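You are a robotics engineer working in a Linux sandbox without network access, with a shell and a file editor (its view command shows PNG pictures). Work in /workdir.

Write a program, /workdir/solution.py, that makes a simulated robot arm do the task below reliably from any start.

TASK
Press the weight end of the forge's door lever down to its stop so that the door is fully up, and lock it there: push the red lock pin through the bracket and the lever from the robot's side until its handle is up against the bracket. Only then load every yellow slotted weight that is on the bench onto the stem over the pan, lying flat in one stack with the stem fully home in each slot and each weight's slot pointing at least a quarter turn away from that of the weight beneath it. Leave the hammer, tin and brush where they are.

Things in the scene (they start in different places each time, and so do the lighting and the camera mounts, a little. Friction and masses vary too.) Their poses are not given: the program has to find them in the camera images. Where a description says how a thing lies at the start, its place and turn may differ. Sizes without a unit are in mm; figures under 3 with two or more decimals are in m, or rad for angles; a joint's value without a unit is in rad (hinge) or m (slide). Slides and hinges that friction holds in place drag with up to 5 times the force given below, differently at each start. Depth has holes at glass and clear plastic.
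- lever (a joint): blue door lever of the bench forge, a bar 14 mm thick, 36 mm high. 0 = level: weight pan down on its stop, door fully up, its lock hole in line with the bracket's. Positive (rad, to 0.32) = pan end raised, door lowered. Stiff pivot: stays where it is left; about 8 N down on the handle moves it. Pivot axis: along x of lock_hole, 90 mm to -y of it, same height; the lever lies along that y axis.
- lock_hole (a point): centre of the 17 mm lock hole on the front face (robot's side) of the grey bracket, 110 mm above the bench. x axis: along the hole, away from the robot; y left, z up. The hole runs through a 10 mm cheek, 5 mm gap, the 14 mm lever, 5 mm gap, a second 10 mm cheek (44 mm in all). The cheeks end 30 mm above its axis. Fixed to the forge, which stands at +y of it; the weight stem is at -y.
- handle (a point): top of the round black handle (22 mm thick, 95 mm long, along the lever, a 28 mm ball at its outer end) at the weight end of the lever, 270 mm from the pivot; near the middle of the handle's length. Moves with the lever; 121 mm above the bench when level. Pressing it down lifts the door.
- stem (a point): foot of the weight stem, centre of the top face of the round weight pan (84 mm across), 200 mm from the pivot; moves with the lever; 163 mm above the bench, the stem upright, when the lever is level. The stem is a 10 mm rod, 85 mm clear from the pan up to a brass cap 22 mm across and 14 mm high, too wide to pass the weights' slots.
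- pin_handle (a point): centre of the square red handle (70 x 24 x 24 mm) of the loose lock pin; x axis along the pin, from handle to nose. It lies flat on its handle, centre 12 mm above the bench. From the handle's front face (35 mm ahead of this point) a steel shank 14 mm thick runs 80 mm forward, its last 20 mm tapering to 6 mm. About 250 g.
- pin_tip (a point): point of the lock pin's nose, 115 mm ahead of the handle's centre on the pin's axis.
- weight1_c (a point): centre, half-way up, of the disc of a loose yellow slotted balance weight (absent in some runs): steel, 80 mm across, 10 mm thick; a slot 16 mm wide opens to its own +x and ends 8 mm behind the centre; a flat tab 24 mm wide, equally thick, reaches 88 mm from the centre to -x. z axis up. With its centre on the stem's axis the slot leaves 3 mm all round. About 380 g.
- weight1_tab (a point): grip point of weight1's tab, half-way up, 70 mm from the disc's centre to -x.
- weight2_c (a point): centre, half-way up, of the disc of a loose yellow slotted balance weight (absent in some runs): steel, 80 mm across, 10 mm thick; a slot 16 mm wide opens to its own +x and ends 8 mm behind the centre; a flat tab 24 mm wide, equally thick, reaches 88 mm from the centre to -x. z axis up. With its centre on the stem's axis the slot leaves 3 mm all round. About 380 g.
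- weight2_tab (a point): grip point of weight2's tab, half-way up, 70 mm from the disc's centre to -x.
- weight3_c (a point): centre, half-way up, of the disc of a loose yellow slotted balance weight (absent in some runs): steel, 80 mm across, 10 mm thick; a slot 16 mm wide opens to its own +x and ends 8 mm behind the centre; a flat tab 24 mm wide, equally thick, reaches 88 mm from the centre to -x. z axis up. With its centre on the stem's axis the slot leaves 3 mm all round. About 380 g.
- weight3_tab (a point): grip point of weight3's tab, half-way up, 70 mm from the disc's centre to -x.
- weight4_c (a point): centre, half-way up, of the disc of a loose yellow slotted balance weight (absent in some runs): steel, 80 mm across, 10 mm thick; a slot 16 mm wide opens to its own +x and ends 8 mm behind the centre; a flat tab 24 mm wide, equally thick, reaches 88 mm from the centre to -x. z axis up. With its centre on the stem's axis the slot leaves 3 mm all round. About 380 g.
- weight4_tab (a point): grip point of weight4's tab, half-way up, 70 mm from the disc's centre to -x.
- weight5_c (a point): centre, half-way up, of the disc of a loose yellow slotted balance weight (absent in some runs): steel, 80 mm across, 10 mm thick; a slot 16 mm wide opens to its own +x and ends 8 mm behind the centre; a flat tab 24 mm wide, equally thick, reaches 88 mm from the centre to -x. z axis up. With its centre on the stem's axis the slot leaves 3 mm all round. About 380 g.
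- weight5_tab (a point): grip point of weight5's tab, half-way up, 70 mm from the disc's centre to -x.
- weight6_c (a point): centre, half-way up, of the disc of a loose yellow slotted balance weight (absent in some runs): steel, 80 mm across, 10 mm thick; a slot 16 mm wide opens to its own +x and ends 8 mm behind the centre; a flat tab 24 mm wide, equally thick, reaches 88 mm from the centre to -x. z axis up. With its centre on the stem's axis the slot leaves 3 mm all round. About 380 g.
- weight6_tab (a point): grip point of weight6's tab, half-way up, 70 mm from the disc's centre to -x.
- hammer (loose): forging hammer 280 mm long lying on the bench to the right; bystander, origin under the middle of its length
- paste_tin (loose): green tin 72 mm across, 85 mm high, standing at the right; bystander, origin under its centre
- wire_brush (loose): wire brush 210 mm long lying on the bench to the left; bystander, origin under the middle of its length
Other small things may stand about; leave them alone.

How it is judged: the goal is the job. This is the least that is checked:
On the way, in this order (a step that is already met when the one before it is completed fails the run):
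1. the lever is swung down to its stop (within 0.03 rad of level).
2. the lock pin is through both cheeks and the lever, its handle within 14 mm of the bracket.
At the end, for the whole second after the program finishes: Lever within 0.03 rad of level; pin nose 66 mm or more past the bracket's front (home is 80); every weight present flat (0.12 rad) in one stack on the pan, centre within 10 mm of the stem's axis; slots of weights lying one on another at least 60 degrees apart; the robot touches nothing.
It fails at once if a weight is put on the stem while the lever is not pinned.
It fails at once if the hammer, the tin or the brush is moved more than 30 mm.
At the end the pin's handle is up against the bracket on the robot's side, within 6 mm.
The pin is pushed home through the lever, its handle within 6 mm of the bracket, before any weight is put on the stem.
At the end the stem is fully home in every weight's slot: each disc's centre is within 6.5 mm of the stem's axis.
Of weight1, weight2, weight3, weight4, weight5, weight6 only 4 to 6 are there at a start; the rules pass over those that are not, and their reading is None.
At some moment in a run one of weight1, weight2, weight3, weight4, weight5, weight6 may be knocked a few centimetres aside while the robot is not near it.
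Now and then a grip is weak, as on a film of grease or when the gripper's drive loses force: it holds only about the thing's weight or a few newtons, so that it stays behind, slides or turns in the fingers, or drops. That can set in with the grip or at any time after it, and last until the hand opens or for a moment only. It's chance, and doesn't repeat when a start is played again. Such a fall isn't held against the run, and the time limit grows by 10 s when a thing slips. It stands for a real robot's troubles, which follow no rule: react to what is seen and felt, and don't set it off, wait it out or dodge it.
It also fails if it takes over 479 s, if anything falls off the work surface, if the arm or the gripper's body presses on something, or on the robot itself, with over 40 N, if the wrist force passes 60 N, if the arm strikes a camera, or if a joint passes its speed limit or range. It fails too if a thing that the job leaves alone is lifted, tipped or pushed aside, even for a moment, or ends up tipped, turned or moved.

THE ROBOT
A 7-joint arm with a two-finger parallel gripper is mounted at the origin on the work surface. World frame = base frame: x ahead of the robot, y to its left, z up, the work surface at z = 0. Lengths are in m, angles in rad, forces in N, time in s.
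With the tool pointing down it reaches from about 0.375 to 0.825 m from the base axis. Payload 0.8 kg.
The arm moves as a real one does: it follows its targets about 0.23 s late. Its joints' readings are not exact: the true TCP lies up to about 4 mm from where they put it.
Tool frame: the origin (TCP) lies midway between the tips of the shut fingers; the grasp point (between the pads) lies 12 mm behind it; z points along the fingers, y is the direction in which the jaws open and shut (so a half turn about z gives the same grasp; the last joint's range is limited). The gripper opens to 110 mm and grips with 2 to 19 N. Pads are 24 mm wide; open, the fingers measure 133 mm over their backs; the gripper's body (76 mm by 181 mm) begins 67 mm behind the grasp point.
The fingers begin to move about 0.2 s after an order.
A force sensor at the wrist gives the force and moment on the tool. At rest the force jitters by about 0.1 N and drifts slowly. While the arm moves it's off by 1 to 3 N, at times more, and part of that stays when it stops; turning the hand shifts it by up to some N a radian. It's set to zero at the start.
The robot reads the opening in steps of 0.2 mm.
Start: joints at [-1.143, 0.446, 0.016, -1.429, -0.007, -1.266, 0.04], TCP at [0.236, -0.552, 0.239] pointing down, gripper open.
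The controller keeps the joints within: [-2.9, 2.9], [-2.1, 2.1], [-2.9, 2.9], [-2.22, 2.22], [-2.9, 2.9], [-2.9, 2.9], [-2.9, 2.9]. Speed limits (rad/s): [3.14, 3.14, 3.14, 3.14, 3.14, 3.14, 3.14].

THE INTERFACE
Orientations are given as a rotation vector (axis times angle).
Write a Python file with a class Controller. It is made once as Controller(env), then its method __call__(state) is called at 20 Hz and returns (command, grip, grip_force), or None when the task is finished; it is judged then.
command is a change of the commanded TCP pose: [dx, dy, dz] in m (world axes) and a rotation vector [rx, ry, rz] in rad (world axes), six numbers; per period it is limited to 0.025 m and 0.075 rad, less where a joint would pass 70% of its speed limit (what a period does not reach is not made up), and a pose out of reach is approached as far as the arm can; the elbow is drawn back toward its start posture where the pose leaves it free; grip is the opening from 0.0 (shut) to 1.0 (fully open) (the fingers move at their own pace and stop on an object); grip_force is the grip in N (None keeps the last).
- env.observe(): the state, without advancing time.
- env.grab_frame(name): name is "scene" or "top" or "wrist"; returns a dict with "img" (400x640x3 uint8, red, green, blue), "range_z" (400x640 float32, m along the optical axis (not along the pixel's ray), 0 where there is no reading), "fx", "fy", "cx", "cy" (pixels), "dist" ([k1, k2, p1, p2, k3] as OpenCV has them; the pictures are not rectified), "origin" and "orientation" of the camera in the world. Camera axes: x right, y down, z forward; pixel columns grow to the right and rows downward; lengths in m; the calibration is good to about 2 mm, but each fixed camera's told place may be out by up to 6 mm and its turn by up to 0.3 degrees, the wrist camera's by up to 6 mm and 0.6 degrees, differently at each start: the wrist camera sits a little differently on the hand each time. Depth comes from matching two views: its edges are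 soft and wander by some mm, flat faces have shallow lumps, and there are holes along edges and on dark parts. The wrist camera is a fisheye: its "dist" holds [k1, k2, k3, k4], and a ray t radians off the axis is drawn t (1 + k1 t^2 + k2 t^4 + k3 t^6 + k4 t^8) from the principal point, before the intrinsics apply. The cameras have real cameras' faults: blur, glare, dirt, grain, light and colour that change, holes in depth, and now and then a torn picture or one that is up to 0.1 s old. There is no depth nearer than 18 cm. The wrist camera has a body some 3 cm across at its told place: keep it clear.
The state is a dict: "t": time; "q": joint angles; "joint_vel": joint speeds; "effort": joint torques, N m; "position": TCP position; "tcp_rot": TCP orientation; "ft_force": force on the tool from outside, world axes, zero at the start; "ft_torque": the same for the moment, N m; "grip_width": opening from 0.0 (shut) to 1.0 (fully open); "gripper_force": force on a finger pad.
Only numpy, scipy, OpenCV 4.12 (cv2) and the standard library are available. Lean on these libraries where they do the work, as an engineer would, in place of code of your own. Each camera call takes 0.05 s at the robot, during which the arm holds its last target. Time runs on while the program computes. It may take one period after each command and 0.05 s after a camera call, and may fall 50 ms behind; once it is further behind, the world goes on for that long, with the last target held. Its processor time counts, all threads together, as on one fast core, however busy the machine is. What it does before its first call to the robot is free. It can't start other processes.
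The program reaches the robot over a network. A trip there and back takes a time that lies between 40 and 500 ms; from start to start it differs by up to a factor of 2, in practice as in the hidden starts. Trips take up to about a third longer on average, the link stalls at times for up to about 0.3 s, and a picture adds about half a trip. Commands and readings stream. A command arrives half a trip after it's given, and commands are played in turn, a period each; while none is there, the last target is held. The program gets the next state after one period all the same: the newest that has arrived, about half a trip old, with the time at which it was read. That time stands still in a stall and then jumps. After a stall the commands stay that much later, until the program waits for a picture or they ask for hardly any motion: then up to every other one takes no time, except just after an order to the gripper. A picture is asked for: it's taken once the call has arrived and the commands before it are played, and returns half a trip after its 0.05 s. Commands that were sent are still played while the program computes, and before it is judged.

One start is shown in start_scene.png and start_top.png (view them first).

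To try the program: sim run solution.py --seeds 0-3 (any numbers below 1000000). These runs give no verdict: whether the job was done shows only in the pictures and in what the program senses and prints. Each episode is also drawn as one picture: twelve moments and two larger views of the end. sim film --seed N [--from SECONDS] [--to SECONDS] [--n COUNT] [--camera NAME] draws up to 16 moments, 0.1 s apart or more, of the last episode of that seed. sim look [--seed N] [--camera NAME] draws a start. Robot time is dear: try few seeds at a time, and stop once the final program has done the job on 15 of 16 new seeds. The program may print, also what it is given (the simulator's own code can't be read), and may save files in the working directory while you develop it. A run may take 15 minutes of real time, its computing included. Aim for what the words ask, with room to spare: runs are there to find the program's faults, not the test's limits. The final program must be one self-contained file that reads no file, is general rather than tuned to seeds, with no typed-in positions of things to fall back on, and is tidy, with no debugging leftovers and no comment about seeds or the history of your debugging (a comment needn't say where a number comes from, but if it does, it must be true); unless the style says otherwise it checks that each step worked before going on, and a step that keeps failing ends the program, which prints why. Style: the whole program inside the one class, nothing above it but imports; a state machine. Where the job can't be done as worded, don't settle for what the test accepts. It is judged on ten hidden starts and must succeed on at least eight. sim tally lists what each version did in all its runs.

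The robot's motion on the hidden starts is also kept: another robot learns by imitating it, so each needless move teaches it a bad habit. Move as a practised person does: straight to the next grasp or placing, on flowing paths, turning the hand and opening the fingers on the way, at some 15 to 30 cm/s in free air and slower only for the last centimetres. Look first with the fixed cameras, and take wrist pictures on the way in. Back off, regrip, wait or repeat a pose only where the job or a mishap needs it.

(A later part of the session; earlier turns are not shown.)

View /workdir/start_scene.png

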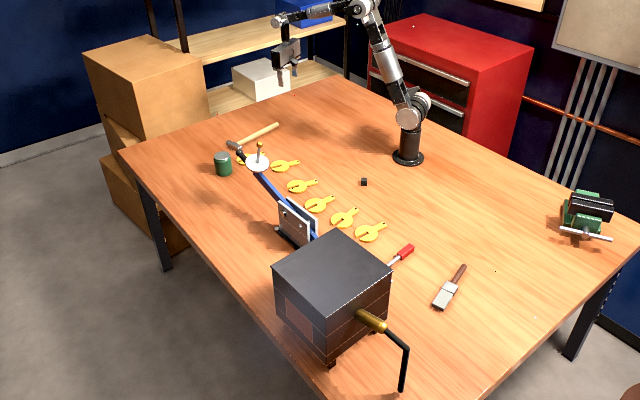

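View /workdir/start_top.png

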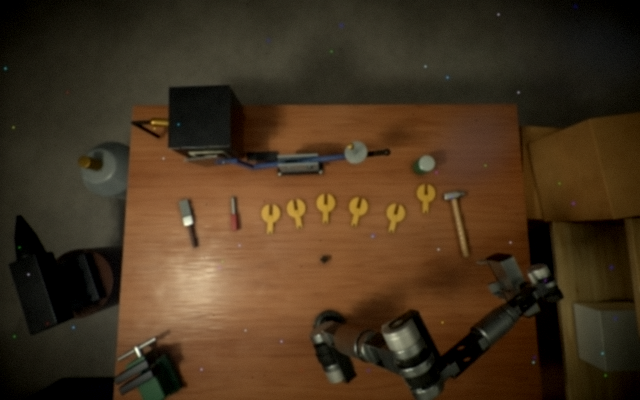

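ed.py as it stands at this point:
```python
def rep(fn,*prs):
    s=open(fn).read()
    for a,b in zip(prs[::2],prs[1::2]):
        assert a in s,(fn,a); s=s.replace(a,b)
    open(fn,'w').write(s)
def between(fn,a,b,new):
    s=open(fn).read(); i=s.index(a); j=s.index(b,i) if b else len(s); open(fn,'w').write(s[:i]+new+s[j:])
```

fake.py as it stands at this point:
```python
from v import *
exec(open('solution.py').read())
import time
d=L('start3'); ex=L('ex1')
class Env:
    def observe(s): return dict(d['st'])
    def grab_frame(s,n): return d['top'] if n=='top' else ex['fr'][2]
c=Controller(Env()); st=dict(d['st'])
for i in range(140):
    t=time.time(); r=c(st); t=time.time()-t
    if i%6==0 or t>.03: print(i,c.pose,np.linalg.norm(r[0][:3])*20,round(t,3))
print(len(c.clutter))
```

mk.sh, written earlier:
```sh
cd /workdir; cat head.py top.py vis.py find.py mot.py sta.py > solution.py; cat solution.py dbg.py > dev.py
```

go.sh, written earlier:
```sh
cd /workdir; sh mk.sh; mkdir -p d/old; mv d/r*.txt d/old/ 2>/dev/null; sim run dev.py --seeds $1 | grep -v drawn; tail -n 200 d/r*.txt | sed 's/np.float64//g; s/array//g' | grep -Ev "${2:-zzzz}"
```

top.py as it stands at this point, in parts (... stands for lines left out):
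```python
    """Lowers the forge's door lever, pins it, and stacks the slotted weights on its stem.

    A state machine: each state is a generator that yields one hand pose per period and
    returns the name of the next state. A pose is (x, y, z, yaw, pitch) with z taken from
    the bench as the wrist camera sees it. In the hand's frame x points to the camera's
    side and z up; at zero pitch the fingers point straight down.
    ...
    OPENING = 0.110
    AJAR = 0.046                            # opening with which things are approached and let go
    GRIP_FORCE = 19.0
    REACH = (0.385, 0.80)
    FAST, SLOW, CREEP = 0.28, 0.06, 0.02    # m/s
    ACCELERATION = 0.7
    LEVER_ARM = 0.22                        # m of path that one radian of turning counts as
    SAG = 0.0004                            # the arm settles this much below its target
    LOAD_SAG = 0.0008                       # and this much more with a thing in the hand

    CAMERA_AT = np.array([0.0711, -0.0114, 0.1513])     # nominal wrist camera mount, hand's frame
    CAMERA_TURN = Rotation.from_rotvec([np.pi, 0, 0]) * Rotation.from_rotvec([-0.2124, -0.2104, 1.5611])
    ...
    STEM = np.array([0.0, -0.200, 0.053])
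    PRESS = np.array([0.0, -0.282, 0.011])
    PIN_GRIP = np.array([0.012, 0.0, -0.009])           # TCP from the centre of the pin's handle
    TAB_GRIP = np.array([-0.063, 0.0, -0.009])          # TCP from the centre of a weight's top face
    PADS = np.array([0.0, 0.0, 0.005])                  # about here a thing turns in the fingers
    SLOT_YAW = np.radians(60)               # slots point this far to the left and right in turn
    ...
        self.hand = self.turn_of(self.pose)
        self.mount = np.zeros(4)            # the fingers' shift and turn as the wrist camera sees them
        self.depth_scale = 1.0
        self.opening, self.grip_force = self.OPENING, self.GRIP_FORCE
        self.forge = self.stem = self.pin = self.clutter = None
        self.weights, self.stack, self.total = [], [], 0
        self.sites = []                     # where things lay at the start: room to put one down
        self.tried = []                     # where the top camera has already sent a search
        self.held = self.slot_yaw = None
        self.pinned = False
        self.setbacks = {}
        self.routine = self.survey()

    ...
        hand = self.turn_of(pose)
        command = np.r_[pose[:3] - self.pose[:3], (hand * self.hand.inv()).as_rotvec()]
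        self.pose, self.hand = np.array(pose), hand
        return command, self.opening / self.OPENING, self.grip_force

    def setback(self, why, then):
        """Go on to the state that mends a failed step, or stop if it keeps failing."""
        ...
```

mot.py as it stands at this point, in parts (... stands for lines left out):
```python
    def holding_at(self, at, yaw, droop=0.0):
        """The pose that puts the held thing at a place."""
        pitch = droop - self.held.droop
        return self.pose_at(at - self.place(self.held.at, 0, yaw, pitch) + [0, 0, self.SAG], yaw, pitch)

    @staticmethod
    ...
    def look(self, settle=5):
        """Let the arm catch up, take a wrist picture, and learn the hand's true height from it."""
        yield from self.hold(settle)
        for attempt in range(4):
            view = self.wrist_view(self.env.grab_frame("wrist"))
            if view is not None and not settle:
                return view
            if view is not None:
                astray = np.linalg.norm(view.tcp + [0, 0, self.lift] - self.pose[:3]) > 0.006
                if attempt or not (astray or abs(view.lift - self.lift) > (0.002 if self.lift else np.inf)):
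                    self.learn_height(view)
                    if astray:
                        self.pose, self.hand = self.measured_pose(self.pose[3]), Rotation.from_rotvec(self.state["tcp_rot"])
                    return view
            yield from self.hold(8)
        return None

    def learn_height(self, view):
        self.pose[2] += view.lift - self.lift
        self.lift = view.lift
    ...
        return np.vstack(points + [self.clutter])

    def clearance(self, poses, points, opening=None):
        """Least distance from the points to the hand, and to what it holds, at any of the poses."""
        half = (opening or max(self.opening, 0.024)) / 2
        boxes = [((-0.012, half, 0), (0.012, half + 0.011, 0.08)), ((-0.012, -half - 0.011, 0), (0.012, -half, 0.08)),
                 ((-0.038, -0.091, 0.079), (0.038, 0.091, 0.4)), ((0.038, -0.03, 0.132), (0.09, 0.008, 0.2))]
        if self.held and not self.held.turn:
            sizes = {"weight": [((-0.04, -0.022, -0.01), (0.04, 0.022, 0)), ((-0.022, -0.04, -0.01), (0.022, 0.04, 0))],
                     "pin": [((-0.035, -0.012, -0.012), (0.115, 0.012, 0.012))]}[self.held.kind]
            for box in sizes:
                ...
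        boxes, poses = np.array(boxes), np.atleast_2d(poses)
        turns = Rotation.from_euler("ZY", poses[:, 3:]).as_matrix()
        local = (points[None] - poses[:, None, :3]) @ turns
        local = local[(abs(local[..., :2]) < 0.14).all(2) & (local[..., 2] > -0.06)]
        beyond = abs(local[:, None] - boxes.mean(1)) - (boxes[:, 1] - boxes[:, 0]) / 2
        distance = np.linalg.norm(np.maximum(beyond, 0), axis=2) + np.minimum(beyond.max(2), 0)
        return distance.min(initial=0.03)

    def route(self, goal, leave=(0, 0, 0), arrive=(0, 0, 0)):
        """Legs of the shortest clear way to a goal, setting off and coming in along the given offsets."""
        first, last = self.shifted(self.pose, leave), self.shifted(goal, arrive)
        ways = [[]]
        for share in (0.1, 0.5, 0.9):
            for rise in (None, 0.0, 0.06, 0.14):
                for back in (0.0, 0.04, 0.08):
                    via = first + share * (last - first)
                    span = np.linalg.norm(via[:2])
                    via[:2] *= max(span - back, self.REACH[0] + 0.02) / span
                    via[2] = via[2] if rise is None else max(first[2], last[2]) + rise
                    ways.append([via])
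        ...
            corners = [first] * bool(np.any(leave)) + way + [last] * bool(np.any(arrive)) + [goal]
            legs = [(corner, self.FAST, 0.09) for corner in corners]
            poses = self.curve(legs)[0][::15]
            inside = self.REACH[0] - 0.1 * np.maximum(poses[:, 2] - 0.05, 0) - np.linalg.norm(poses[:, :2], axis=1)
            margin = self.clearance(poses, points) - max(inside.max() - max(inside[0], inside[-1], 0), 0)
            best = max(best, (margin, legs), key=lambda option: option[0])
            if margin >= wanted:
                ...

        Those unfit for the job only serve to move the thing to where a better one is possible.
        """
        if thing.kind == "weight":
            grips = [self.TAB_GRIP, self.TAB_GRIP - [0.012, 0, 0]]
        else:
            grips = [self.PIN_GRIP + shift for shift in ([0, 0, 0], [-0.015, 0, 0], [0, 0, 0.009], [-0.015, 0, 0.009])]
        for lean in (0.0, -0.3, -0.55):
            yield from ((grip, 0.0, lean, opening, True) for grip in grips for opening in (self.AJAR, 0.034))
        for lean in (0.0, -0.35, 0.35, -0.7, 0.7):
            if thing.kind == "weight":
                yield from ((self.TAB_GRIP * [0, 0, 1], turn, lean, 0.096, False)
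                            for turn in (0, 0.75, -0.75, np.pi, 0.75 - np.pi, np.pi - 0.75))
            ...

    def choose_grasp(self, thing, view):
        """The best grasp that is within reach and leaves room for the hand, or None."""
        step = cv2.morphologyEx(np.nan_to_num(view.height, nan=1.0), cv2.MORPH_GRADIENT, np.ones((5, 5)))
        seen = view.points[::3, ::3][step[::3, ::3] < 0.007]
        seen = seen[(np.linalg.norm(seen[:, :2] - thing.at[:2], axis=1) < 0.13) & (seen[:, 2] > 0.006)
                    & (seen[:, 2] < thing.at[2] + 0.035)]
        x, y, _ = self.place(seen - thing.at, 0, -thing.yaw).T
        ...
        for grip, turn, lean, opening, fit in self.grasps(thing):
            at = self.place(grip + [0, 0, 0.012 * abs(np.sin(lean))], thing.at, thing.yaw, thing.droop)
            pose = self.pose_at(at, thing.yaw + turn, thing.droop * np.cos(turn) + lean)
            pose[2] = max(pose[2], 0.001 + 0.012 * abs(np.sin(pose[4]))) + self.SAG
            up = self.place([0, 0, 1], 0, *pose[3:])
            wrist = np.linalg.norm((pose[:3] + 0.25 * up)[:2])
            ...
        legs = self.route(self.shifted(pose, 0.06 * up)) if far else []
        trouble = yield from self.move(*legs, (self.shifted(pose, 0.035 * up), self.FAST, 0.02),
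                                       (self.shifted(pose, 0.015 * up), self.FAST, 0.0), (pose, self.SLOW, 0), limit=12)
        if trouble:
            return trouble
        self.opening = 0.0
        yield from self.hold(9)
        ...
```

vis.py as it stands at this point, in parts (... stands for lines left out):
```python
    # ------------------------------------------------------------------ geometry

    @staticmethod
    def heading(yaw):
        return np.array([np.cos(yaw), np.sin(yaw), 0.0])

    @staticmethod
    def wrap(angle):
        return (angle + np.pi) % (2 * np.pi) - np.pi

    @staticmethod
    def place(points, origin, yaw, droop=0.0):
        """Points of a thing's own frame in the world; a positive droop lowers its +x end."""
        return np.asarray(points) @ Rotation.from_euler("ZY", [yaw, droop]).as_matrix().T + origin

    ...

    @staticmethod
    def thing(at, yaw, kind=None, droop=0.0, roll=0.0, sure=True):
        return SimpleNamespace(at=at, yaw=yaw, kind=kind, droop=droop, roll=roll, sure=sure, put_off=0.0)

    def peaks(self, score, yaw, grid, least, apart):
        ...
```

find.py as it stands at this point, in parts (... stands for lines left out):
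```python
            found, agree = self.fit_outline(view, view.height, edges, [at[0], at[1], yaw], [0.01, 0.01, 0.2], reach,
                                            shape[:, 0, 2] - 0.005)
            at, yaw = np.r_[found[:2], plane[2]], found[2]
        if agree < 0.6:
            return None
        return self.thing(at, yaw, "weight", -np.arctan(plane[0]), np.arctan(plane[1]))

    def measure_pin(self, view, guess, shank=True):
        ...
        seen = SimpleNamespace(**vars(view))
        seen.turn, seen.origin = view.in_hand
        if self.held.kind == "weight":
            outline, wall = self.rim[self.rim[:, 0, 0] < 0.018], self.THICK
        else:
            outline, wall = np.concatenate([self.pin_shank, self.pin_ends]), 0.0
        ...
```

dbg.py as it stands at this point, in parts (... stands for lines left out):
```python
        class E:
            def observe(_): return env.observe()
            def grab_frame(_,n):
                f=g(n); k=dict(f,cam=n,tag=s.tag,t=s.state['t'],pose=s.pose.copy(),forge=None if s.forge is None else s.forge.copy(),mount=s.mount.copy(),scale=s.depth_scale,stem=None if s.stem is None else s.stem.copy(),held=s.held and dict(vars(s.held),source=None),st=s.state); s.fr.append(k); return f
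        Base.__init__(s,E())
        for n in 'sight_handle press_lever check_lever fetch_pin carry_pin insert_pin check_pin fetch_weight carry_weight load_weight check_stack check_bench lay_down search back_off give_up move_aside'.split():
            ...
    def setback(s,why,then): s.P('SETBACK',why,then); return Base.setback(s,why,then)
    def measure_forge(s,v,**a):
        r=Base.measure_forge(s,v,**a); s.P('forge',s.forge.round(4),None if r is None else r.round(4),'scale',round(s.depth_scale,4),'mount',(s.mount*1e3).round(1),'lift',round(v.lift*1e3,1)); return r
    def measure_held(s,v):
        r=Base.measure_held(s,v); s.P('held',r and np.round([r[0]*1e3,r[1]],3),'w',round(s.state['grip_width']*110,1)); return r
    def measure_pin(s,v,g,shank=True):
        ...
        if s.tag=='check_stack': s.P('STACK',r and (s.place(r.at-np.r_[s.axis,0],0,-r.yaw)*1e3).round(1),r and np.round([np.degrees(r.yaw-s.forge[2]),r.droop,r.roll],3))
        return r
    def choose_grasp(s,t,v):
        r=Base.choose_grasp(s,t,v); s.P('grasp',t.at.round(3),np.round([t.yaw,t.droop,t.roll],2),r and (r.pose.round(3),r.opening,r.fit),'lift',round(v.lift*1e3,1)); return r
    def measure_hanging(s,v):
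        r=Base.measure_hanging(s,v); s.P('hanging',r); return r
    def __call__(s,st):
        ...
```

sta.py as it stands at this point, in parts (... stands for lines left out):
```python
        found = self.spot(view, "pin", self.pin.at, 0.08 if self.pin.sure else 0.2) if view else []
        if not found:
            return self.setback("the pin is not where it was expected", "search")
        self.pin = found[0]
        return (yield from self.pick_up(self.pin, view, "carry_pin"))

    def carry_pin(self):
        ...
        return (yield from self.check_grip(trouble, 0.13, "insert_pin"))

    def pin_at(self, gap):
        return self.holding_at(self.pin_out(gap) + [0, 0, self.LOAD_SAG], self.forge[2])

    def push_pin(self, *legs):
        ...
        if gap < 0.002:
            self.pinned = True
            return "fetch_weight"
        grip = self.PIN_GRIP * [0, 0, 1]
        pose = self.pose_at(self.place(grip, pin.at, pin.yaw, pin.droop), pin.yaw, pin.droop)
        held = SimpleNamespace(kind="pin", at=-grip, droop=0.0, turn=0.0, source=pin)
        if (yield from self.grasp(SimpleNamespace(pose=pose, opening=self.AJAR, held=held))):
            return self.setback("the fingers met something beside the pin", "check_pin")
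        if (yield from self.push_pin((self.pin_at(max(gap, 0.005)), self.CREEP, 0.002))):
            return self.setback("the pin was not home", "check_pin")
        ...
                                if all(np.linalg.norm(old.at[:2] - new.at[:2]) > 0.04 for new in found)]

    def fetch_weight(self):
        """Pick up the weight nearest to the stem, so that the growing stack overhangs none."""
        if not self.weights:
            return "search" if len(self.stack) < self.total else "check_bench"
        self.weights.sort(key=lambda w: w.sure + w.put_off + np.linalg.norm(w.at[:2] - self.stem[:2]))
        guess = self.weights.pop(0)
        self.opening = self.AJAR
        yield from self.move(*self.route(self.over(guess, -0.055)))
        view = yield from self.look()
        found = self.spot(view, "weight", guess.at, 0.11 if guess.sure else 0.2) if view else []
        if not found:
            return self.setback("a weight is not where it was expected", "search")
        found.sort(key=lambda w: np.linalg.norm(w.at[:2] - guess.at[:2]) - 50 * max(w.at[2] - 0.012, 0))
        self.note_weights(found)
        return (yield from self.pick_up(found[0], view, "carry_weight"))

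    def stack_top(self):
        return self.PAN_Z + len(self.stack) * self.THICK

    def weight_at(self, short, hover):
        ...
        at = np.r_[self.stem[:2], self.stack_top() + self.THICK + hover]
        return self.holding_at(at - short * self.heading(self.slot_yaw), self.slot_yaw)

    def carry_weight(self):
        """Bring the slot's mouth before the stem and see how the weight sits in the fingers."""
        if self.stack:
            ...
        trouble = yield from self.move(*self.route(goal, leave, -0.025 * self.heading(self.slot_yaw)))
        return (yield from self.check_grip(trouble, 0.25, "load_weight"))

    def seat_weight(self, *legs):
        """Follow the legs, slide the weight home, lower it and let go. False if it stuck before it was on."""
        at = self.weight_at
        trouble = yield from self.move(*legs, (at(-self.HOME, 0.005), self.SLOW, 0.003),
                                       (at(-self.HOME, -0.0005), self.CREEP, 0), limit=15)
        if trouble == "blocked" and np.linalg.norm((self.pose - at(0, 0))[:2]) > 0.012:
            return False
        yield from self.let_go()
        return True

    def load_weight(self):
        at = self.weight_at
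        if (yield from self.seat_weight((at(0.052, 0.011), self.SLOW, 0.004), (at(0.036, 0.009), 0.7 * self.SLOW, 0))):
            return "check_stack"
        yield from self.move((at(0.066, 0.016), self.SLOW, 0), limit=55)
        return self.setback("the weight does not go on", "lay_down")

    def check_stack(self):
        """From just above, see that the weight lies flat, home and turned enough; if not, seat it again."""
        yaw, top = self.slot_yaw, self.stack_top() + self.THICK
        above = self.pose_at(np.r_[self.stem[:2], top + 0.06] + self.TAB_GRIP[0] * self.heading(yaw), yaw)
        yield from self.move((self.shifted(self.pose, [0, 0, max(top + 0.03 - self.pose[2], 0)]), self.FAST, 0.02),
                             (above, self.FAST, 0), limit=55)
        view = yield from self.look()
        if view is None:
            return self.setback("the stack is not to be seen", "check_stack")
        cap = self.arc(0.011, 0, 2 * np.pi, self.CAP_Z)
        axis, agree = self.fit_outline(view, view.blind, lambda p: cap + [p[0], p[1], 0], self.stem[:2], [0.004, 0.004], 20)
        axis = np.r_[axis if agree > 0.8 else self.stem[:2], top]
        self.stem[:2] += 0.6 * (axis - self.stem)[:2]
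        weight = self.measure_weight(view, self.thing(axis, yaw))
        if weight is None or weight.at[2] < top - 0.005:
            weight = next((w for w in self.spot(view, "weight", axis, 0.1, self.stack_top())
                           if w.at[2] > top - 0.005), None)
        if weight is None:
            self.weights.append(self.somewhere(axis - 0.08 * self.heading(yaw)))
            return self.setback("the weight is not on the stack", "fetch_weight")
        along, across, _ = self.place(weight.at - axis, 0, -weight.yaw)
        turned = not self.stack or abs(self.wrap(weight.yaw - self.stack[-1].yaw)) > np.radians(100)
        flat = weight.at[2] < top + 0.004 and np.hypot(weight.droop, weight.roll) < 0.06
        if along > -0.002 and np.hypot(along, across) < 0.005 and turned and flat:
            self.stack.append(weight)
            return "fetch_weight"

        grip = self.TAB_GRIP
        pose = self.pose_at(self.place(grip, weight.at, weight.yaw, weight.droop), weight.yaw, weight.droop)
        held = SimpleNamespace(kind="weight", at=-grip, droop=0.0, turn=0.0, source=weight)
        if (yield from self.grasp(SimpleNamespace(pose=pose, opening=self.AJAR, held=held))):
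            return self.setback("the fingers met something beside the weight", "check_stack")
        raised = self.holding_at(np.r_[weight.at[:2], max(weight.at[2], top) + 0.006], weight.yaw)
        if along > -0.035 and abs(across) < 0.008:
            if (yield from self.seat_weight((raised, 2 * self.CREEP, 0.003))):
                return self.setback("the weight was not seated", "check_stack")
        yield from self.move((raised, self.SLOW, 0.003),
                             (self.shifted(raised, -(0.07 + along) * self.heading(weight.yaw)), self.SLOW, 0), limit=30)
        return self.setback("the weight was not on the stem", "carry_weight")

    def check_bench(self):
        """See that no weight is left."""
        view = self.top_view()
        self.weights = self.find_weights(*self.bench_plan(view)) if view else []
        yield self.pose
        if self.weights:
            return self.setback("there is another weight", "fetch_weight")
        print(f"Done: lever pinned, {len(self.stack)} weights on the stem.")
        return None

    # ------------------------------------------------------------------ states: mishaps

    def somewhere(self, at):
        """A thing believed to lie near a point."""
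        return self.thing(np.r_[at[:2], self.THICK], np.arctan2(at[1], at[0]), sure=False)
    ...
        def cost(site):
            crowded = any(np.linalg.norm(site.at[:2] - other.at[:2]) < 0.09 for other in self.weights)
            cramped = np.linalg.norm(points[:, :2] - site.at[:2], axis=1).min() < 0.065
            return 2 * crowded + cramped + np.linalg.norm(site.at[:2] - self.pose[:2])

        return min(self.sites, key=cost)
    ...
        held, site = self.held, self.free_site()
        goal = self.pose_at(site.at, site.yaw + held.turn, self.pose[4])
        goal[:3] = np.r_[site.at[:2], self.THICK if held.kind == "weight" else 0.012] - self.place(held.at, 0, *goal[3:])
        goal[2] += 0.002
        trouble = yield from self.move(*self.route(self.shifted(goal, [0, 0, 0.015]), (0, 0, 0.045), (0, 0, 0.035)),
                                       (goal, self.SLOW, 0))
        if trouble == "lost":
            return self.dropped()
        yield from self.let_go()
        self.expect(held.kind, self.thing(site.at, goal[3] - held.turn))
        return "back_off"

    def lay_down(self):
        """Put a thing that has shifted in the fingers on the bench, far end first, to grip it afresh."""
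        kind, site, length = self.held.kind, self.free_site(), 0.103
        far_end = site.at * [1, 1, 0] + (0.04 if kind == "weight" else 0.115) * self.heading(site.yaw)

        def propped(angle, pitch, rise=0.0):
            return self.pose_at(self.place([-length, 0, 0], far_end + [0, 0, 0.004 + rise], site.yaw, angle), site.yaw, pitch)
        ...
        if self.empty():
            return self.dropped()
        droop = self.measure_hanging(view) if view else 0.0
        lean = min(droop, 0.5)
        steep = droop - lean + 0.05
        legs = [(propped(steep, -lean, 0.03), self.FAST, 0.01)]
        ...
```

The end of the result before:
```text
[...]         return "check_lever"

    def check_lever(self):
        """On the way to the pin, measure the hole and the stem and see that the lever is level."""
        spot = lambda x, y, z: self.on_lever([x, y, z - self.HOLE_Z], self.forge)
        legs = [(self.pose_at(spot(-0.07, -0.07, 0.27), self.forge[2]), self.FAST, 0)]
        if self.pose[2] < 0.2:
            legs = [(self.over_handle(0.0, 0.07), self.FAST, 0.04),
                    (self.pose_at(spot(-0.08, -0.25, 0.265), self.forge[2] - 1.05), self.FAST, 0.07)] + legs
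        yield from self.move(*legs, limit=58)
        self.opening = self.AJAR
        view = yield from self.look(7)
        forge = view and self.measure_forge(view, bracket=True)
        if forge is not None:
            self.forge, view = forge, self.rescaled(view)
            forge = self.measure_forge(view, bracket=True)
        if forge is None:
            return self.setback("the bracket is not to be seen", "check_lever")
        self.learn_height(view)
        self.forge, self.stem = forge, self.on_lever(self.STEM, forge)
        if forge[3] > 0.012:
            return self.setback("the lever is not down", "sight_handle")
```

```bash
cd /workdir; python3 - <<'E'
from ed import *
rep('top.py',"""    SAG = 0.0004                            # the arm settles this much below its target
    LOAD_SAG = 0.0008                       # and this much more with a thing in the hand
""","","[-0.063, 0.0, -0.009])  ","[-0.053, 0.0, -0.0093]) ",
"    REACH = (0.385, 0.80)\n","    REACH = (0.385, 0.80)                   # of the TCP from the base's axis, pointing down at the bench\n    WRIST, SHOULDER_Z, FOLDED = 0.29, 0.22, 0.39    # wrist from TCP; shoulder's height; least shoulder to wrist\n",
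"    FEWEST =","    RUN_UP = 0.145                          # this far from the stem a weight can swing clear of the tabs\n    FEWEST =",
"        self.opening, self.grip_force = self.OPENING, self.GRIP_FORCE\n","        self.opening = self.OPENING\n        self.rest, self.trim = None, np.zeros(6)\n",
"        self.pinned = False\n","        self.pinned = self.stack_upset = False\n",
"""        return command, self.opening / self.OPENING, self.grip_force
""","""        return command + self.correction(), self.opening / self.OPENING, self.GRIP_FORCE

    def correction(self):
        \"\"\"Make up, a little per period, for how far the arm stood from its target at the last picture.\"\"\"
        if self.rest:
            self.rest.wait -= 1
            if self.rest.wait == 0:
                if abs(self.state["joint_vel"]).max() < 0.012:
                    turn = self.rest.hand * Rotation.from_rotvec(self.state["tcp_rot"]).inv()
                    self.trim = np.r_[self.rest.at - self.state["position"], turn.as_rotvec()]
                self.rest = None
        step = np.clip(self.trim, -0.003, 0.003)
        self.trim = self.trim - step
        return step
""")
rep('mot.py'," + [0, 0, self.SAG], yaw, pitch)",", yaw, pitch)")
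between('mot.py',"        for attempt in range(4):","    def learn_height",'''        for attempt in range(4):
            view = self.wrist_view(self.env.grab_frame("wrist"))
            if view and (attempt or not settle or not self.lift or abs(view.lift - self.lift) < 0.002):
                if settle:
                    self.learn_height(view)
                self.rest = SimpleNamespace(at=self.pose[:3] - [0, 0, self.lift], hand=self.hand, wait=3)
                return view
            yield from self.hold(4)
        return None

''')
rep('mot.py','''"""Least distance from the points to the hand, and to what it holds, at any of the poses."""''','''"""Least distance from the points to the hand, and to what it holds, at any of the poses.

        A held weight is given the room it would sweep if it swung down in the fingers.
        """''',
'[((-0.04, -0.022, -0.01), (0.04, 0.022, 0)), ((-0.022, -0.04, -0.01), (0.022, 0.04, 0))]','[((-0.04, -0.022, -0.05), (0.04, 0.022, 0)), ((-0.06, -0.04, -0.08), (0.022, 0.04, 0))]',
"(local[..., 2] > -0.06)","(local[..., 2] > -0.11)",
"""    def route(self""",'''    def too_near(self, poses):
        """By how much each pose lies inside the reach of the folded arm."""
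        poses = np.atleast_2d(poses)
        wrists = poses[:, :3] + Rotation.from_euler("ZY", poses[:, 3:]).apply([0, 0, self.WRIST])
        return self.FOLDED - np.linalg.norm(wrists - [0, 0, self.SHOULDER_Z], axis=1)

    def route(self''',
"self.REACH[0] - 0.1 * np.maximum(poses[:, 2] - 0.05, 0) - np.linalg.norm(poses[:, :2], axis=1)","self.too_near(poses)",
"for back in (0.0, 0.04, 0.08):","for back in (0.0, 0.04, 0.08, 0.13):","for share in (0.1, 0.5, 0.9):","for share in (0.1, 0.35, 0.65, 0.9):",
"max(span - back, self.REACH[0] + 0.02)","max(span - back, self.REACH[0])",
"max(inside.max() - max(inside[0], inside[-1], 0), 0)","5 * max(inside.max() - max(inside[0], inside[-1], 0), 0)")
between('mot.py','        if thing.kind == "weight":\n            grips',"        for lean in (0.0, -0.35",'''        shifts = [[0, 0, 0], [-0.015, 0, 0], [0, 0, 0.009], [-0.015, 0, 0.009]]
        grips = self.TAB_GRIP + shifts[:2] if thing.kind == "weight" else self.PIN_GRIP + shifts
        for grip in grips[:1] if thing.kind == "weight" else grips:
            yield from ((grip, 0.0, 0.0, opening, True) for opening in (self.AJAR, 0.034))
''')
between('mot.py','        step = cv2.morphologyEx(np.nan','        seen = seen[(np.linalg',"        seen = self.faces(view)[::5]\n")
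between('mot.py',"            pose[2] = max(pose[2], 0.001","        if trouble:\n            return trouble",'''            pose[2] = max(pose[2], 0.0007 + 0.012 * abs(np.sin(pose[4])))
            up = self.place([0, 0, 1], 0, *pose[3:])
            if (self.too_near(pose)[0] > 0.005 or np.linalg.norm((pose[:3] + self.WRIST * up)[:2]) > self.REACH[1]
                    or abs(self.wrap(pose[3] - thing.yaw - turn)) > 0.2):
                continue
            room = self.clearance(pose, seen, opening)
            if room > 0.002 and self.clearance([self.shifted(pose, k * up) for k in (0, 0.02, 0.04, 0.06)], tall, opening) > 0.006:
                inside = Rotation.from_euler("ZY", pose[3:]).inv().apply(thing.at - pose[:3])
                held = SimpleNamespace(kind=thing.kind, at=inside * [1, 0, 1], droop=-lean, turn=turn)
                return SimpleNamespace(pose=pose, opening=opening, held=held, fit=fit, tight=room < 0.006 or self.propped_up(thing))
        return None

    def propped_up(self, thing):
        return thing.at[2] > (0.012 if thing.kind == "weight" else 0.014)

    def grasp_in_place(self, thing, grip):
        """A grasp of a thing that is already in the bracket or on the stem."""
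        pose = self.pose_at(self.place(grip, thing.at, thing.yaw, thing.droop), thing.yaw, thing.droop)
        held = SimpleNamespace(kind=thing.kind, at=-grip, droop=0.0, turn=0.0)
        return SimpleNamespace(pose=pose, opening=self.AJAR, held=held, fit=True, tight=False)

    def grasp(self, grasp):
        """Come down along the fingers, feeling the way if room is tight, and shut them. Returns what went wrong."""
        self.opening, pose = grasp.opening, grasp.pose
        up = self.place([0, 0, 1], 0, *pose[3:])
        far = np.linalg.norm((self.pose - pose)[:2]) > 0.04 or np.linalg.norm((self.pose - pose)[3:]) > 0.3
        legs = self.route(self.shifted(pose, 0.06 * up)) if far else []
        legs += [(self.shifted(pose, 0.035 * up), self.FAST, 0.02), (self.shifted(pose, 0.014 * up), self.FAST, 0)]
        if grasp.tight:
            trouble = (yield from self.move(*legs)) or (yield from self.move((pose, 0.005, 0), limit=6))
        else:
            trouble = yield from self.move(*legs, (pose, self.SLOW, 0), limit=12)
''')
rep('find.py',"    @staticmethod\n    def walls_shown",'''    @staticmethod
    def faces(view):
        """The picture's points without the stray ones along steps in depth."""
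        step = cv2.morphologyEx(np.nan_to_num(view.height, nan=1.0), cv2.MORPH_GRADIENT, np.ones((5, 5)))
        return view.points[(step < 0.007) & np.isfinite(view.height)]

    @staticmethod
    def walls_shown''',
"""        if agree < 0.6:
            return None
        return self.thing(at""","""        tab = self.place([[(-0.001 * k, 0, 0) for k in range(48, 84, 3)]], at, yaw, -np.arctan(plane[0]))
        if agree < 0.6 or (abs(self.sample(view.height, self.project(view, tab)) - tab[..., 2]) < 0.004).mean() < 0.5:
            return None
        return self.thing(at""",
"self.rim[self.rim[:, 0, 0] < 0.018], self.THICK","np.concatenate([self.rim[self.rim[:, 0, 0] > -0.028], self.slot]), self.THICK",
"    def measure_held(",'''    def measure_stack(self, view, axis):
        """How many weights lie on the pan, and the uppermost one's pose (None if it can't be made out).

        The turn of the lower ones is brought up to date where their tabs show, and a
        tab that sticks out too far marks its weight as not home.
        """
        points = self.faces(view) - [axis[0], axis[1], self.PAN_Z]
        radius, layer = np.hypot(points[:, 0], points[:, 1]), points[:, 2] / self.THICK
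        on_disc = layer[(radius > 0.024) & (radius < 0.035) & (layer > -0.5)]
        count = min(round(np.percentile(on_disc, 75)) if len(on_disc) else 0, len(self.stack) + 1)
        for level, weight in enumerate(self.stack[:max(count - 1, 0)], 1):
            tab = (abs(layer - level) < 0.25) & (radius > 0.055) & (radius < 0.12)
            if tab.sum() > 150:
                weight.yaw = np.arctan2(*-points[tab, 1::-1].mean(0))
                weight.home = np.percentile(radius[tab], 99) < 0.0915
        if count == 0:
            return 0, None
        top = np.r_[axis[:2], self.PAN_Z + count * self.THICK]
        weight = self.measure_weight(view, self.thing(top, self.slot_yaw))
        if weight is None or weight.at[2] < top[2] - 0.005:
            found = self.spot(view, "weight", top, 0.1, top[2] - self.THICK)
            weight = next((w for w in found if w.at[2] > top[2] - 0.005), None)
        return count, weight

    def measure_held(''')
rep('vis.py',"sure=sure, put_off=0.0)","sure=sure, put_off=0.0, home=True)")
rep('sta.py'," + [0, 0, self.LOAD_SAG]","",'''        self.pin = found[0]
''','''        sure, self.pin = self.pin.sure, found[0]
        if not sure and np.linalg.norm((self.pin.at - view.origin)[:2]) > 0.1:
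            return "fetch_pin"
''',"self.over(guess, -0.055)","self.over(guess, -0.05)",
"""        self.note_weights(found)
""","""        self.note_weights(found)
        if not guess.sure and (self.propped_up(found[0]) or np.linalg.norm((found[0].at - view.origin)[:2]) > 0.1):
            found[0].put_off = -1.0
            return "fetch_weight"
""",
'''"""Pick up the weight nearest to the stem, so that the growing stack overhangs none."""
''','''"""Pick up a weight near the next run-up, and near the stem before the growing stack overhangs it."""
        if self.stack_upset:
            return "check_stack"
''',
"        self.weights.sort(key=lambda w: w.sure + w.put_off + np.linalg.norm(w.at[:2] - self.stem[:2]))\n",
"""        run_up = self.stem - self.RUN_UP * self.heading(self.next_slot_yaw()) * bool(self.stack)
        self.weights.sort(key=lambda w: w.sure + w.put_off + np.linalg.norm((w.at - self.stem)[:2])
                          + 0.5 * np.linalg.norm((w.at - run_up)[:2]))
""")
between('sta.py',"        grip = self.PIN_GRIP * [0, 0, 1]","            return self.setback(\"the fingers met something beside the pin\"","        if (yield from self.grasp(self.grasp_in_place(pin, self.PIN_GRIP * [0, 0, 1]))):\n")
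between('sta.py',"    def carry_weight","    def seat_weight",'''    def next_slot_yaw(self):
        """Where the next slot is to point: well to the other side of the last one, the first away from the hand."""
        if not self.stack:
            return self.forge[2] + np.copysign(self.SLOT_YAW, self.place(self.stem - self.pose[:3], 0, -self.forge[2])[1])
        last = self.wrap(self.stack[-1].yaw - self.forge[2])
        return self.forge[2] - np.copysign(max(2 * self.SLOT_YAW - abs(last), self.SLOT_YAW), last)

    def carry_weight(self):
        """Bring the weight round the stack into line with the stem and see how it sits in the fingers."""
        self.slot_yaw = self.next_slot_yaw()
        leave = (0, 0, 0.05 if self.pose[2] < 0.1 else 0.0)
        trouble = yield from self.move(*self.route(self.weight_at(self.RUN_UP, 0.015), leave))
        return (yield from self.check_grip(trouble, 0.12, "load_weight"))

''')
rep('sta.py',"self.CREEP, 0), limit=15)\n        if trouble == \"blocked\" and np.linalg.norm((self.pose - at(0, 0))","self.CREEP, 0), limit=10)\n        if trouble == \"blocked\" and np.linalg.norm((self.pose - at(0, 0))")
between('sta.py',"    def load_weight","    def check_bench",'''    def load_weight(self):
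        at = self.weight_at
        if (yield from self.seat_weight((at(0.06, 0.012), self.FAST, 0.006), (at(0.036, 0.01), self.SLOW, 0))):
            return "check_stack"
        return (yield from self.take_off("the weight does not go on", self.slot_yaw))

    def take_off(self, why, yaw):
        """Draw the held weight back from the stem, to put it down and look at the stack afresh."""
        self.stack_upset = True
        raised = np.r_[self.pose[:2], self.weight_at(0.0, 0.018)[2], self.pose[3:]]
        away = self.RUN_UP - self.TAB_GRIP[0] - (self.stem - self.pose[:3]) @ self.heading(yaw)
        yield from self.move((raised, self.SLOW, 0.005), (self.shifted(raised, -away * self.heading(yaw)), 0.1, 0), limit=40)
        return self.setback(why, "lay_down")

    def check_stack(self):
        """From just above, see that the weights lie flat, home and turned enough, and mend what does not."""
        top = self.stack_top() + self.THICK
        above = self.pose_at(np.r_[self.stem[:2], top + 0.06] - 0.058 * self.heading(self.slot_yaw), self.slot_yaw)
        if self.stack_upset:
            legs = self.route(above)
        else:
            legs = [(self.shifted(self.pose, [0, 0, max(top + 0.03 - self.pose[2], 0)]), self.FAST, 0.02), (above, self.FAST, 0)]
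        yield from self.move(*legs, limit=55)
        view = yield from self.look()
        if view is None:
            return self.setback("the stack is not to be seen", "check_stack")
        cap = self.arc(0.011, 0, 2 * np.pi, self.CAP_Z)
        axis, agree = self.fit_outline(view, view.blind, lambda p: cap + [p[0], p[1], 0], self.stem[:2], [0.004, 0.004], 20)
        axis = axis if agree > 0.8 else self.stem[:2].copy()
        self.stem[:2] += 0.6 * (axis - self.stem[:2])
        count, weight = self.measure_stack(view, axis)
        if count and weight is None:
            return self.setback("the uppermost weight can't be measured", "check_stack")

        fallen = count < len(self.stack) + (not self.stack_upset)
        self.stack, self.stack_upset = self.stack[:max(count - 1, 0)], False
        if fallen:
            self.weights.append(self.somewhere(self.stem - 0.08 * self.heading(self.slot_yaw)))
        apart = lambda upper, lower: abs(self.wrap(upper.yaw - lower.yaw)) > np.radians(95)
        sound = all(lower.home for lower in self.stack) and all(map(apart, self.stack[1:], self.stack))
        if weight:
            along, across, height = self.place(weight.at - np.r_[axis, self.stack_top()], 0, -weight.yaw)
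            if not (sound and along > -0.002 and np.hypot(along, across) < 0.005 and height < self.THICK + 0.004
                    and np.hypot(weight.droop, weight.roll) < 0.06 and (count == 1 or apart(weight, self.stack[-1]))):
                return (yield from self.mend_stack(weight, sound and along > -0.035 and abs(across) < 0.008))
            self.stack.append(weight)
        return self.setback("a weight has fallen off the stack", "fetch_weight") if fallen else "fetch_weight"

    def mend_stack(self, weight, in_place):
        """Grip the uppermost weight again, and seat it where it is or take it off."""
        if (yield from self.grasp(self.grasp_in_place(weight, self.TAB_GRIP))):
            return self.setback("the fingers met something beside the stack", "check_stack")
        self.slot_yaw = self.next_slot_yaw() if self.stack else weight.yaw
        if in_place and abs(self.wrap(self.slot_yaw - weight.yaw)) < 0.6:
            raised = self.holding_at(weight.at + [0, 0, 0.006], weight.yaw)
            if (yield from self.seat_weight((raised, 2 * self.CREEP, 0.003))):
                return self.setback("the weight was not seated", "check_stack")
        return (yield from self.take_off("the stack is out of order", weight.yaw))

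''')
rep('sta.py',"""        kind, site, length = self.held.kind, self.free_site(), 0.103
        far_end = site.at * [1, 1, 0] + (0.04 if kind == "weight" else 0.115) * self.heading(site.yaw)
""","""        kind, site = self.held.kind, self.free_site()
        ahead = 0.04 if kind == "weight" else 0.115
        far_end, length = site.at * [1, 1, 0] + ahead * self.heading(site.yaw), ahead + self.held.at[0]
""","lean = min(droop, 0.5)","lean = np.clip(droop, 0.0, 0.3)",
"return 2 * crowded + cramped +","return 2 * crowded + cramped + 0.5 * (np.linalg.norm(site.at) < 0.49) +",
"        goal[2] += 0.002\n","        goal[2] += 0.003\n","(goal, self.SLOW, 0))\n        if trouble == \"lost\"","(goal, self.CREEP, 0))\n        if trouble == \"lost\"",
"        self.expect(held.kind, self.thing(site.at, goal[3] - held.turn))","        self.expect(held.kind, self.thing(site.at, goal[3] - held.turn))")
rep('dbg.py',"dict(vars(s.held),source=None)","dict(vars(s.held))","(r.pose.round(3),r.opening,r.fit)","(r.pose.round(3),r.opening,r.fit,r.tight)",
"    def measure_hanging","""    def measure_stack(s,v,a):
        r=Base.measure_stack(s,v,a); s.P('count',r[0],[(round(np.degrees(w.yaw-s.forge[2])),bool(w.home)) for w in s.stack]); return r
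    def correction(s):
        k=s.rest and s.rest.wait==1; r=Base.correction(s)
        if k: s.P('trim',((r+s.trim)*1e3).round(1))
        return r
    def measure_hanging""")
E
echo 0 > inject; sh mk.sh; python3 fake.py | tail -2; sh go.sh 7-8 'cap-stem|forge'
```

```text
138 [ 0.6358 -0.2125  0.1146 -1.6607  0.    ] 0.08506468127254696 0.0
1119
seed 7: ran (89.94 s, 1.77 s of it while the program computed)
  peaks (forces smoothed over 0.04 s; joint_speed as a share of its limit): {'wrist_N': 25.04, 'joint_speed': 0.39}
  printed:
    Done: lever pinned, 5 weights on the stem.
    log r006d
seed 8: ran (180.82 s, 14.31 s of it while the program computed)
  peaks (forces smoothed over 0.04 s; joint_speed as a share of its limit): {'wrist_N': 19.39, 'joint_speed': 0.39}
  printed:
    68.2 s: a weight is not where it was expected
    99.1 s: a weight is not where it was expected
    114.4 s: the missing weight is nowhere to be seen
    127.5 s: the missing weight is nowhere to be seen
    140.2 s: the missing weight is nowhere to be seen
    153.3 s: the missing weight is nowhere to be seen
    166.1 s: the missing weight is nowhere to be seen
    Giving up: the missing weight is nowhere to be seen, 6 times.
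    log rbe23
2 run
==> d/r006d.txt <==
5.4 press_lever trim [0. 0. 0. 0. 0. 0.]
13.5 fetch_pin trim [-0.   0.4  0.5  0.1  1.5 -0.1]
15.5 fetch_pin grasp [0.5   0.361 0.012] [-0.04 -0.    0.  ] (([ 0.512,  0.361,  0.003, -0.037, -0.002]), 0.046, True, np.False_) lift -2.5
16.7 fetch_pin trim [-0.1  0.2 -0.1 -0.1  0.2  0.7]
20.5 carry_pin held [-0.657 -0.067] w 23.9
20.5 insert_pin trim [ 0.9 -0.7 -0.3 -0.4  0.  -1.6]
24.3 check_pin pin [ 1.5  0.1 -4.4] ((0.001), (-0.085))
25.2 fetch_weight trim [-0.8  0.8  0.7  0.6 -0.6  1.2]
27.3 fetch_weight grasp [ 0.552 -0.159  0.01 ] [-0.12  0.   -0.  ] (([ 0.5  , -0.152,  0.001, -0.117,  0.001]), 0.046, True, np.False_) lift -2.4
28.4 fetch_weight trim [ 0.  -0.  -1.1  0.   1.9  0.3]
32.7 carry_weight held [0.418 0.002] w 23.9
32.7 load_weight trim [0. 0. 0. 0. 0. 0.]
35.9 check_stack STACK [  1.5   0.8 173.1] [60.438  0.     0.   ]
35.9 check_stack count 1 []
36.9 fetch_weight trim [ 0.1  0.1  0.9  1.  -1.1  0.1]
38.6 fetch_weight grasp [ 0.416 -0.254  0.01 ] [ 0.5 -0.   0. ] (([ 0.369, -0.28 ,  0.001,  0.505, -0.002]), 0.046, True, np.False_) lift -2.4
39.7 fetch_weight trim [ 0.2  0.2 -0.3  0.3  0.4  1.3]
45.2 carry_weight held [-0.883  0.013] w 23.9
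45.2 load_weight trim [ 0.5  0.1  0.2 -0.3 -0.7 -1.6]
48.4 check_stack STACK [  0.7   2.6 183.1] [-60.034   0.      0.003]
48.4 check_stack count 2 [(60, True)]
49.4 fetch_weight trim [-0.7 -0.5  0.1  0.1  0.4 -0.1]
51.9 fetch_weight grasp [ 0.548 -0.43   0.01 ] [-0.16 -0.   -0.  ] (([ 0.496, -0.422,  0.001, -0.156, -0.   ]), 0.046, True, np.False_) lift -2.6
53.0 fetch_weight trim [-0.7 -0.7 -0.3 -0.2  0.5 -2.1]
57.4 carry_weight held [0.926 0.001] w 23.9
57.4 load_weight trim [0. 0. 0. 0. 0. 0.]
60.7 check_stack STACK [  1.3   0.2 193.1] [60.474 -0.001 -0.001]
60.7 check_stack count 3 [(60, True), (-62, True)]
61.8 fetch_weight trim [ 1.   1.9  0.2  0.1 -0.5  4.1]
64.0 fetch_weight grasp [0.47  0.173 0.01 ] [0.25 0.   0.  ] (([0.419, 0.16 , 0.001, 0.25 , 0.001]), 0.046, True, np.False_) lift -2.3
65.0 fetch_weight trim [-0.7 -1.3 -1.3 -0.8  2.5 -1.8]
69.6 carry_weight held [ 1.028 -0.006] w 23.9
69.7 load_weight trim [ 1.1  0.   1.4 -2.1 -2.5 -0.8]
72.9 check_stack STACK [  2.3   3.  203.1] [-59.884  -0.001   0.002]
72.9 check_stack count 4 [(60, True), (-62, True), (60, True)]
74.0 fetch_weight trim [-0.7  0.  -0.1  0.2  0.6  0.6]
76.3 fetch_weight grasp [0.531 0.278 0.01 ] [ 0.26 -0.    0.  ] (([ 0.48 ,  0.265,  0.001,  0.255, -0.   ]), 0.046, True, np.False_) lift -2.4
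77.3 fetch_weight trim [ 1.3  0.7  0.9  1.5 -2.5 -0.5]
82.9 carry_weight held [-0.202  0.022] w 23.7
83.0 load_weight trim [0. 0. 0. 0. 0. 0.]
86.1 check_stack STACK [  2.2  -1.4 213.2] [60.244 -0.001  0.002]
86.1 check_stack count 5 [(60, True), (-62, True), (60, True), (-62, True)]

==> d/rbe23.txt <==
5.1 press_lever trim [0. 0. 0. 0. 0. 0.]
12.9 fetch_pin trim [ 0.1  0.4 -0.4  0.1  3.1 -0.2]
14.9 fetch_pin grasp [0.419 0.415 0.012] [-0.15 -0.    0.  ] (([ 0.431,  0.413,  0.003, -0.15 , -0.002]), 0.046, True, np.False_) lift -2.6
15.7 fetch_pin trim [-0.3  0.3  0.8 -0.4 -1.2  1.2]
19.4 carry_pin held [-0.143 -0.043] w 23.9
19.4 insert_pin trim [0. 0. 0. 0. 0. 0.]
23.1 check_pin pin [ 1.5  0.3 -4.4] ((0.0), (-0.076))
23.8 fetch_weight trim [ 0.2 -0.3  0.8  0.2 -1.1 -1.4]
25.3 fetch_weight grasp [ 0.533 -0.006  0.01 ] [-0.4 -0.   0. ] (([ 0.484,  0.014,  0.001, -0.398, -0.003]), 0.046, True, np.False_) lift -2.5
26.1 fetch_weight trim [-0.   0.4 -0.8 -0.1  1.1  1. ]
29.6 carry_weight held [0.7   0.009] w 23.9
29.6 load_weight trim [0. 0. 0. 0. 0. 0.]
32.8 check_stack STACK [  0.9   1.2 173. ] [-60.216  -0.001   0.003]
32.8 check_stack count 1 []
33.5 fetch_weight trim [ 0.1 -0.4  0.5 -0.  -0.9 -0.7]
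35.2 fetch_weight grasp [ 0.489 -0.112  0.01 ] [ 0.06 -0.    0.  ] (([ 0.436, -0.116,  0.001,  0.064, -0.001]), 0.046, True, np.False_) lift -2.4
35.9 fetch_weight trim [0. 0. 0. 0. 0. 0.]
39.8 carry_weight held [0.45  0.012] w 23.9
39.8 load_weight trim [0. 0. 0. 0. 0. 0.]
43.0 check_stack STACK [  0.5   0.2 183. ] [59.683 -0.001  0.004]
43.0 check_stack count 2 [(-60, True)]
43.8 fetch_weight trim [ 0.1  0.6 -0.1 -0.7 -0.8  1.1]
46.1 fetch_weight grasp [0.471 0.202 0.01 ] [-0.17 -0.    0.  ] (([ 0.419,  0.211,  0.001, -0.17 , -0.   ]), 0.046, True, np.False_) lift -2.5
46.9 fetch_weight trim [-0.4 -0.5 -0.5  0.2  0.5 -0.7]
50.7 carry_weight held [1.013 0.002] w 23.9
50.8 load_weight trim [0. 0. 0. 0. 0. 0.]
54.0 check_stack STACK [  2.5   1.9 193. ] [-60.129   0.      0.003]
54.0 check_stack count 3 [(-60, True), (60, True)]
54.6 fetch_weight trim [ 0.3 -0.1  0.7 -0.2 -1.2 -0.3]
56.8 fetch_weight grasp [ 0.543 -0.229  0.01 ] [ 0.16  0.   -0.  ] (([ 0.491, -0.238,  0.001,  0.161,  0.   ]), 0.046, True, np.False_) lift -2.6
57.6 fetch_weight trim [-0.6 -0.7 -0.6 -0.7  0.4 -2.3]
61.6 carry_weight held [1.028 0.005] w 23.9
61.6 load_weight trim [0. 0. 0. 0. 0. 0.]
64.8 check_stack STACK [  0.7   0.5 203. ] [60.414  0.001 -0.001]
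64.8 check_stack count 4 [(-60, True), (60, True), (-61, True)]
65.5 fetch_weight trim [ 0.6  1.3  0.3 -0.  -0.4  3.5]
68.2 fetch_weight SETBACK a weight is not where it was expected search
69.6 search trim [-0.2 -0.7 -0.2 -0.2  0.3 -1.3]
72.8 search trim [-0.1  0.3  0.  -0.  -0.   1. ]
75.8 search trim [ 0.  -0.4  0.6  0.1 -1.1 -1.1]
78.2 search trim [ 0.1  0.1 -0.6 -0.1  1.1  0.1]
80.8 search trim [-0.2 -0.4  0.2 -0.2 -0.1 -0.6]
83.5 fetch_weight trim [ 0.2  0.4 -0.2  0.1  0.1  0.4]
85.1 fetch_weight grasp [ 0.462 -0.445  0.01 ] [-0.34  0.   -0.  ] (([ 0.412, -0.428,  0.001, -0.345,  0.004]), 0.046, True, np.False_) lift -2.6
86.0 fetch_weight trim [-0.  -0.  -0.1  0.2  0.1  0.1]
91.2 carry_weight held [ 0.136 -0.   ] w 23.9
91.2 load_weight trim [0. 0. 0. 0. 0. 0.]
94.4 check_stack STACK [  1.5   1.3 213. ] [-59.847   0.     -0.001]
94.4 check_stack count 5 [(-60, True), (60, True), (-61, True), (60, True)]
95.7 fetch_weight trim [ 0.  -0.   0.1 -0.1 -0.  -0. ]
99.1 fetch_weight SETBACK a weight is not where it was expected search
100.5 search trim [ 0.   0.  -0.   0.  -0.   0.1]
103.5 search trim [-0.1  0.   0.  -0.   0.1  0.1]
106.6 search trim [ 0.  -0.1  0.4  0.  -0.9 -0.2]
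109.0 search trim [ 0.1  0.1 -0.5 -0.1  0.8  0.1]
111.6 search trim [-0.2 -0.3  0.1 -0.1 -0.1 -0.6]
114.4 search SETBACK the missing weight is nowhere to be seen search
115.2 search trim [ 0.2  0.3 -0.1  0.1  0.   0.6]
116.6 search trim [-0.  0. -0.  0.  0. -0.]
119.2 search trim [ 0.2  0.1 -0.2  0.   0.2  0.6]
121.8 search trim [-0.3 -0.1  0.3 -0.  -0.2  0.2]
124.3 search trim [ 0.1 -0.7 -0.  -0.7  0.1 -1.9]
127.5 search SETBACK the missing weight is nowhere to be seen search
128.1 search trim [0.5 1.1 0.2 1.3 0.1 1.1]
129.4 search trim [-0.5 -0.5 -0.2 -0.6  0.3 -0. ]
132.7 search trim [ 0.1 -0.   0.2 -0.1 -0.5 -0. ]
135.0 search trim [-0.   0.  -0.3  0.   0.6  0.1]
137.7 search trim [-0.1 -0.3  0.1 -0.1 -0.2 -0.6]
140.2 search SETBACK the missing weight is nowhere to be seen search
141.0 search trim [ 0.1  0.3 -0.1  0.1  0.   0.5]
142.3 search trim [-0.   0.  -0.   0.1  0.   0. ]
144.8 search trim [ 0.1 -0.1 -0.2 -0.2  0.2  0.1]
147.6 search trim [-0.1  0.1  0.2  0.3 -0.2  0.4]
150.2 search trim [ 0.  -0.1 -0.1 -0.   0.1 -0.7]
153.3 search SETBACK the missing weight is nowhere to be seen search
154.1 search trim [ 0.5  0.6  0.2  0.7 -0.4  0.2]
155.3 search trim [-0.5 -0.5 -0.2 -0.7  0.4  0. ]
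158.3 search trim [ 0.  -0.   0.  -0.1 -0.1 -0.1]
160.8 search trim [-0.   0.1 -0.   0.2  0.   0.2]
163.4 search trim [-0.1 -0.4  0.1 -0.1 -0.1 -0.7]
166.1 search SETBACK the missing weight is nowhere to be seen search
166.8 search trim [ 0.1  0.4 -0.   0.1  0.   0.7]
168.0 search trim [ 0.   0.   0.   0.  -0.   0.1]
170.4 search trim [ 0.2 -0.1 -0.3 -0.2  0.4  0.3]
173.2 search trim [-0.2  0.   0.3  0.3 -0.3  0. ]
175.7 search trim [ 0.  -0.6 -0.  -0.7  0.  -1.4]
178.8 search SETBACK the missing weight is nowhere to be seen search
178.8 give_up trim [0.4 1.  0.1 1.1 0.1 1.4]
```

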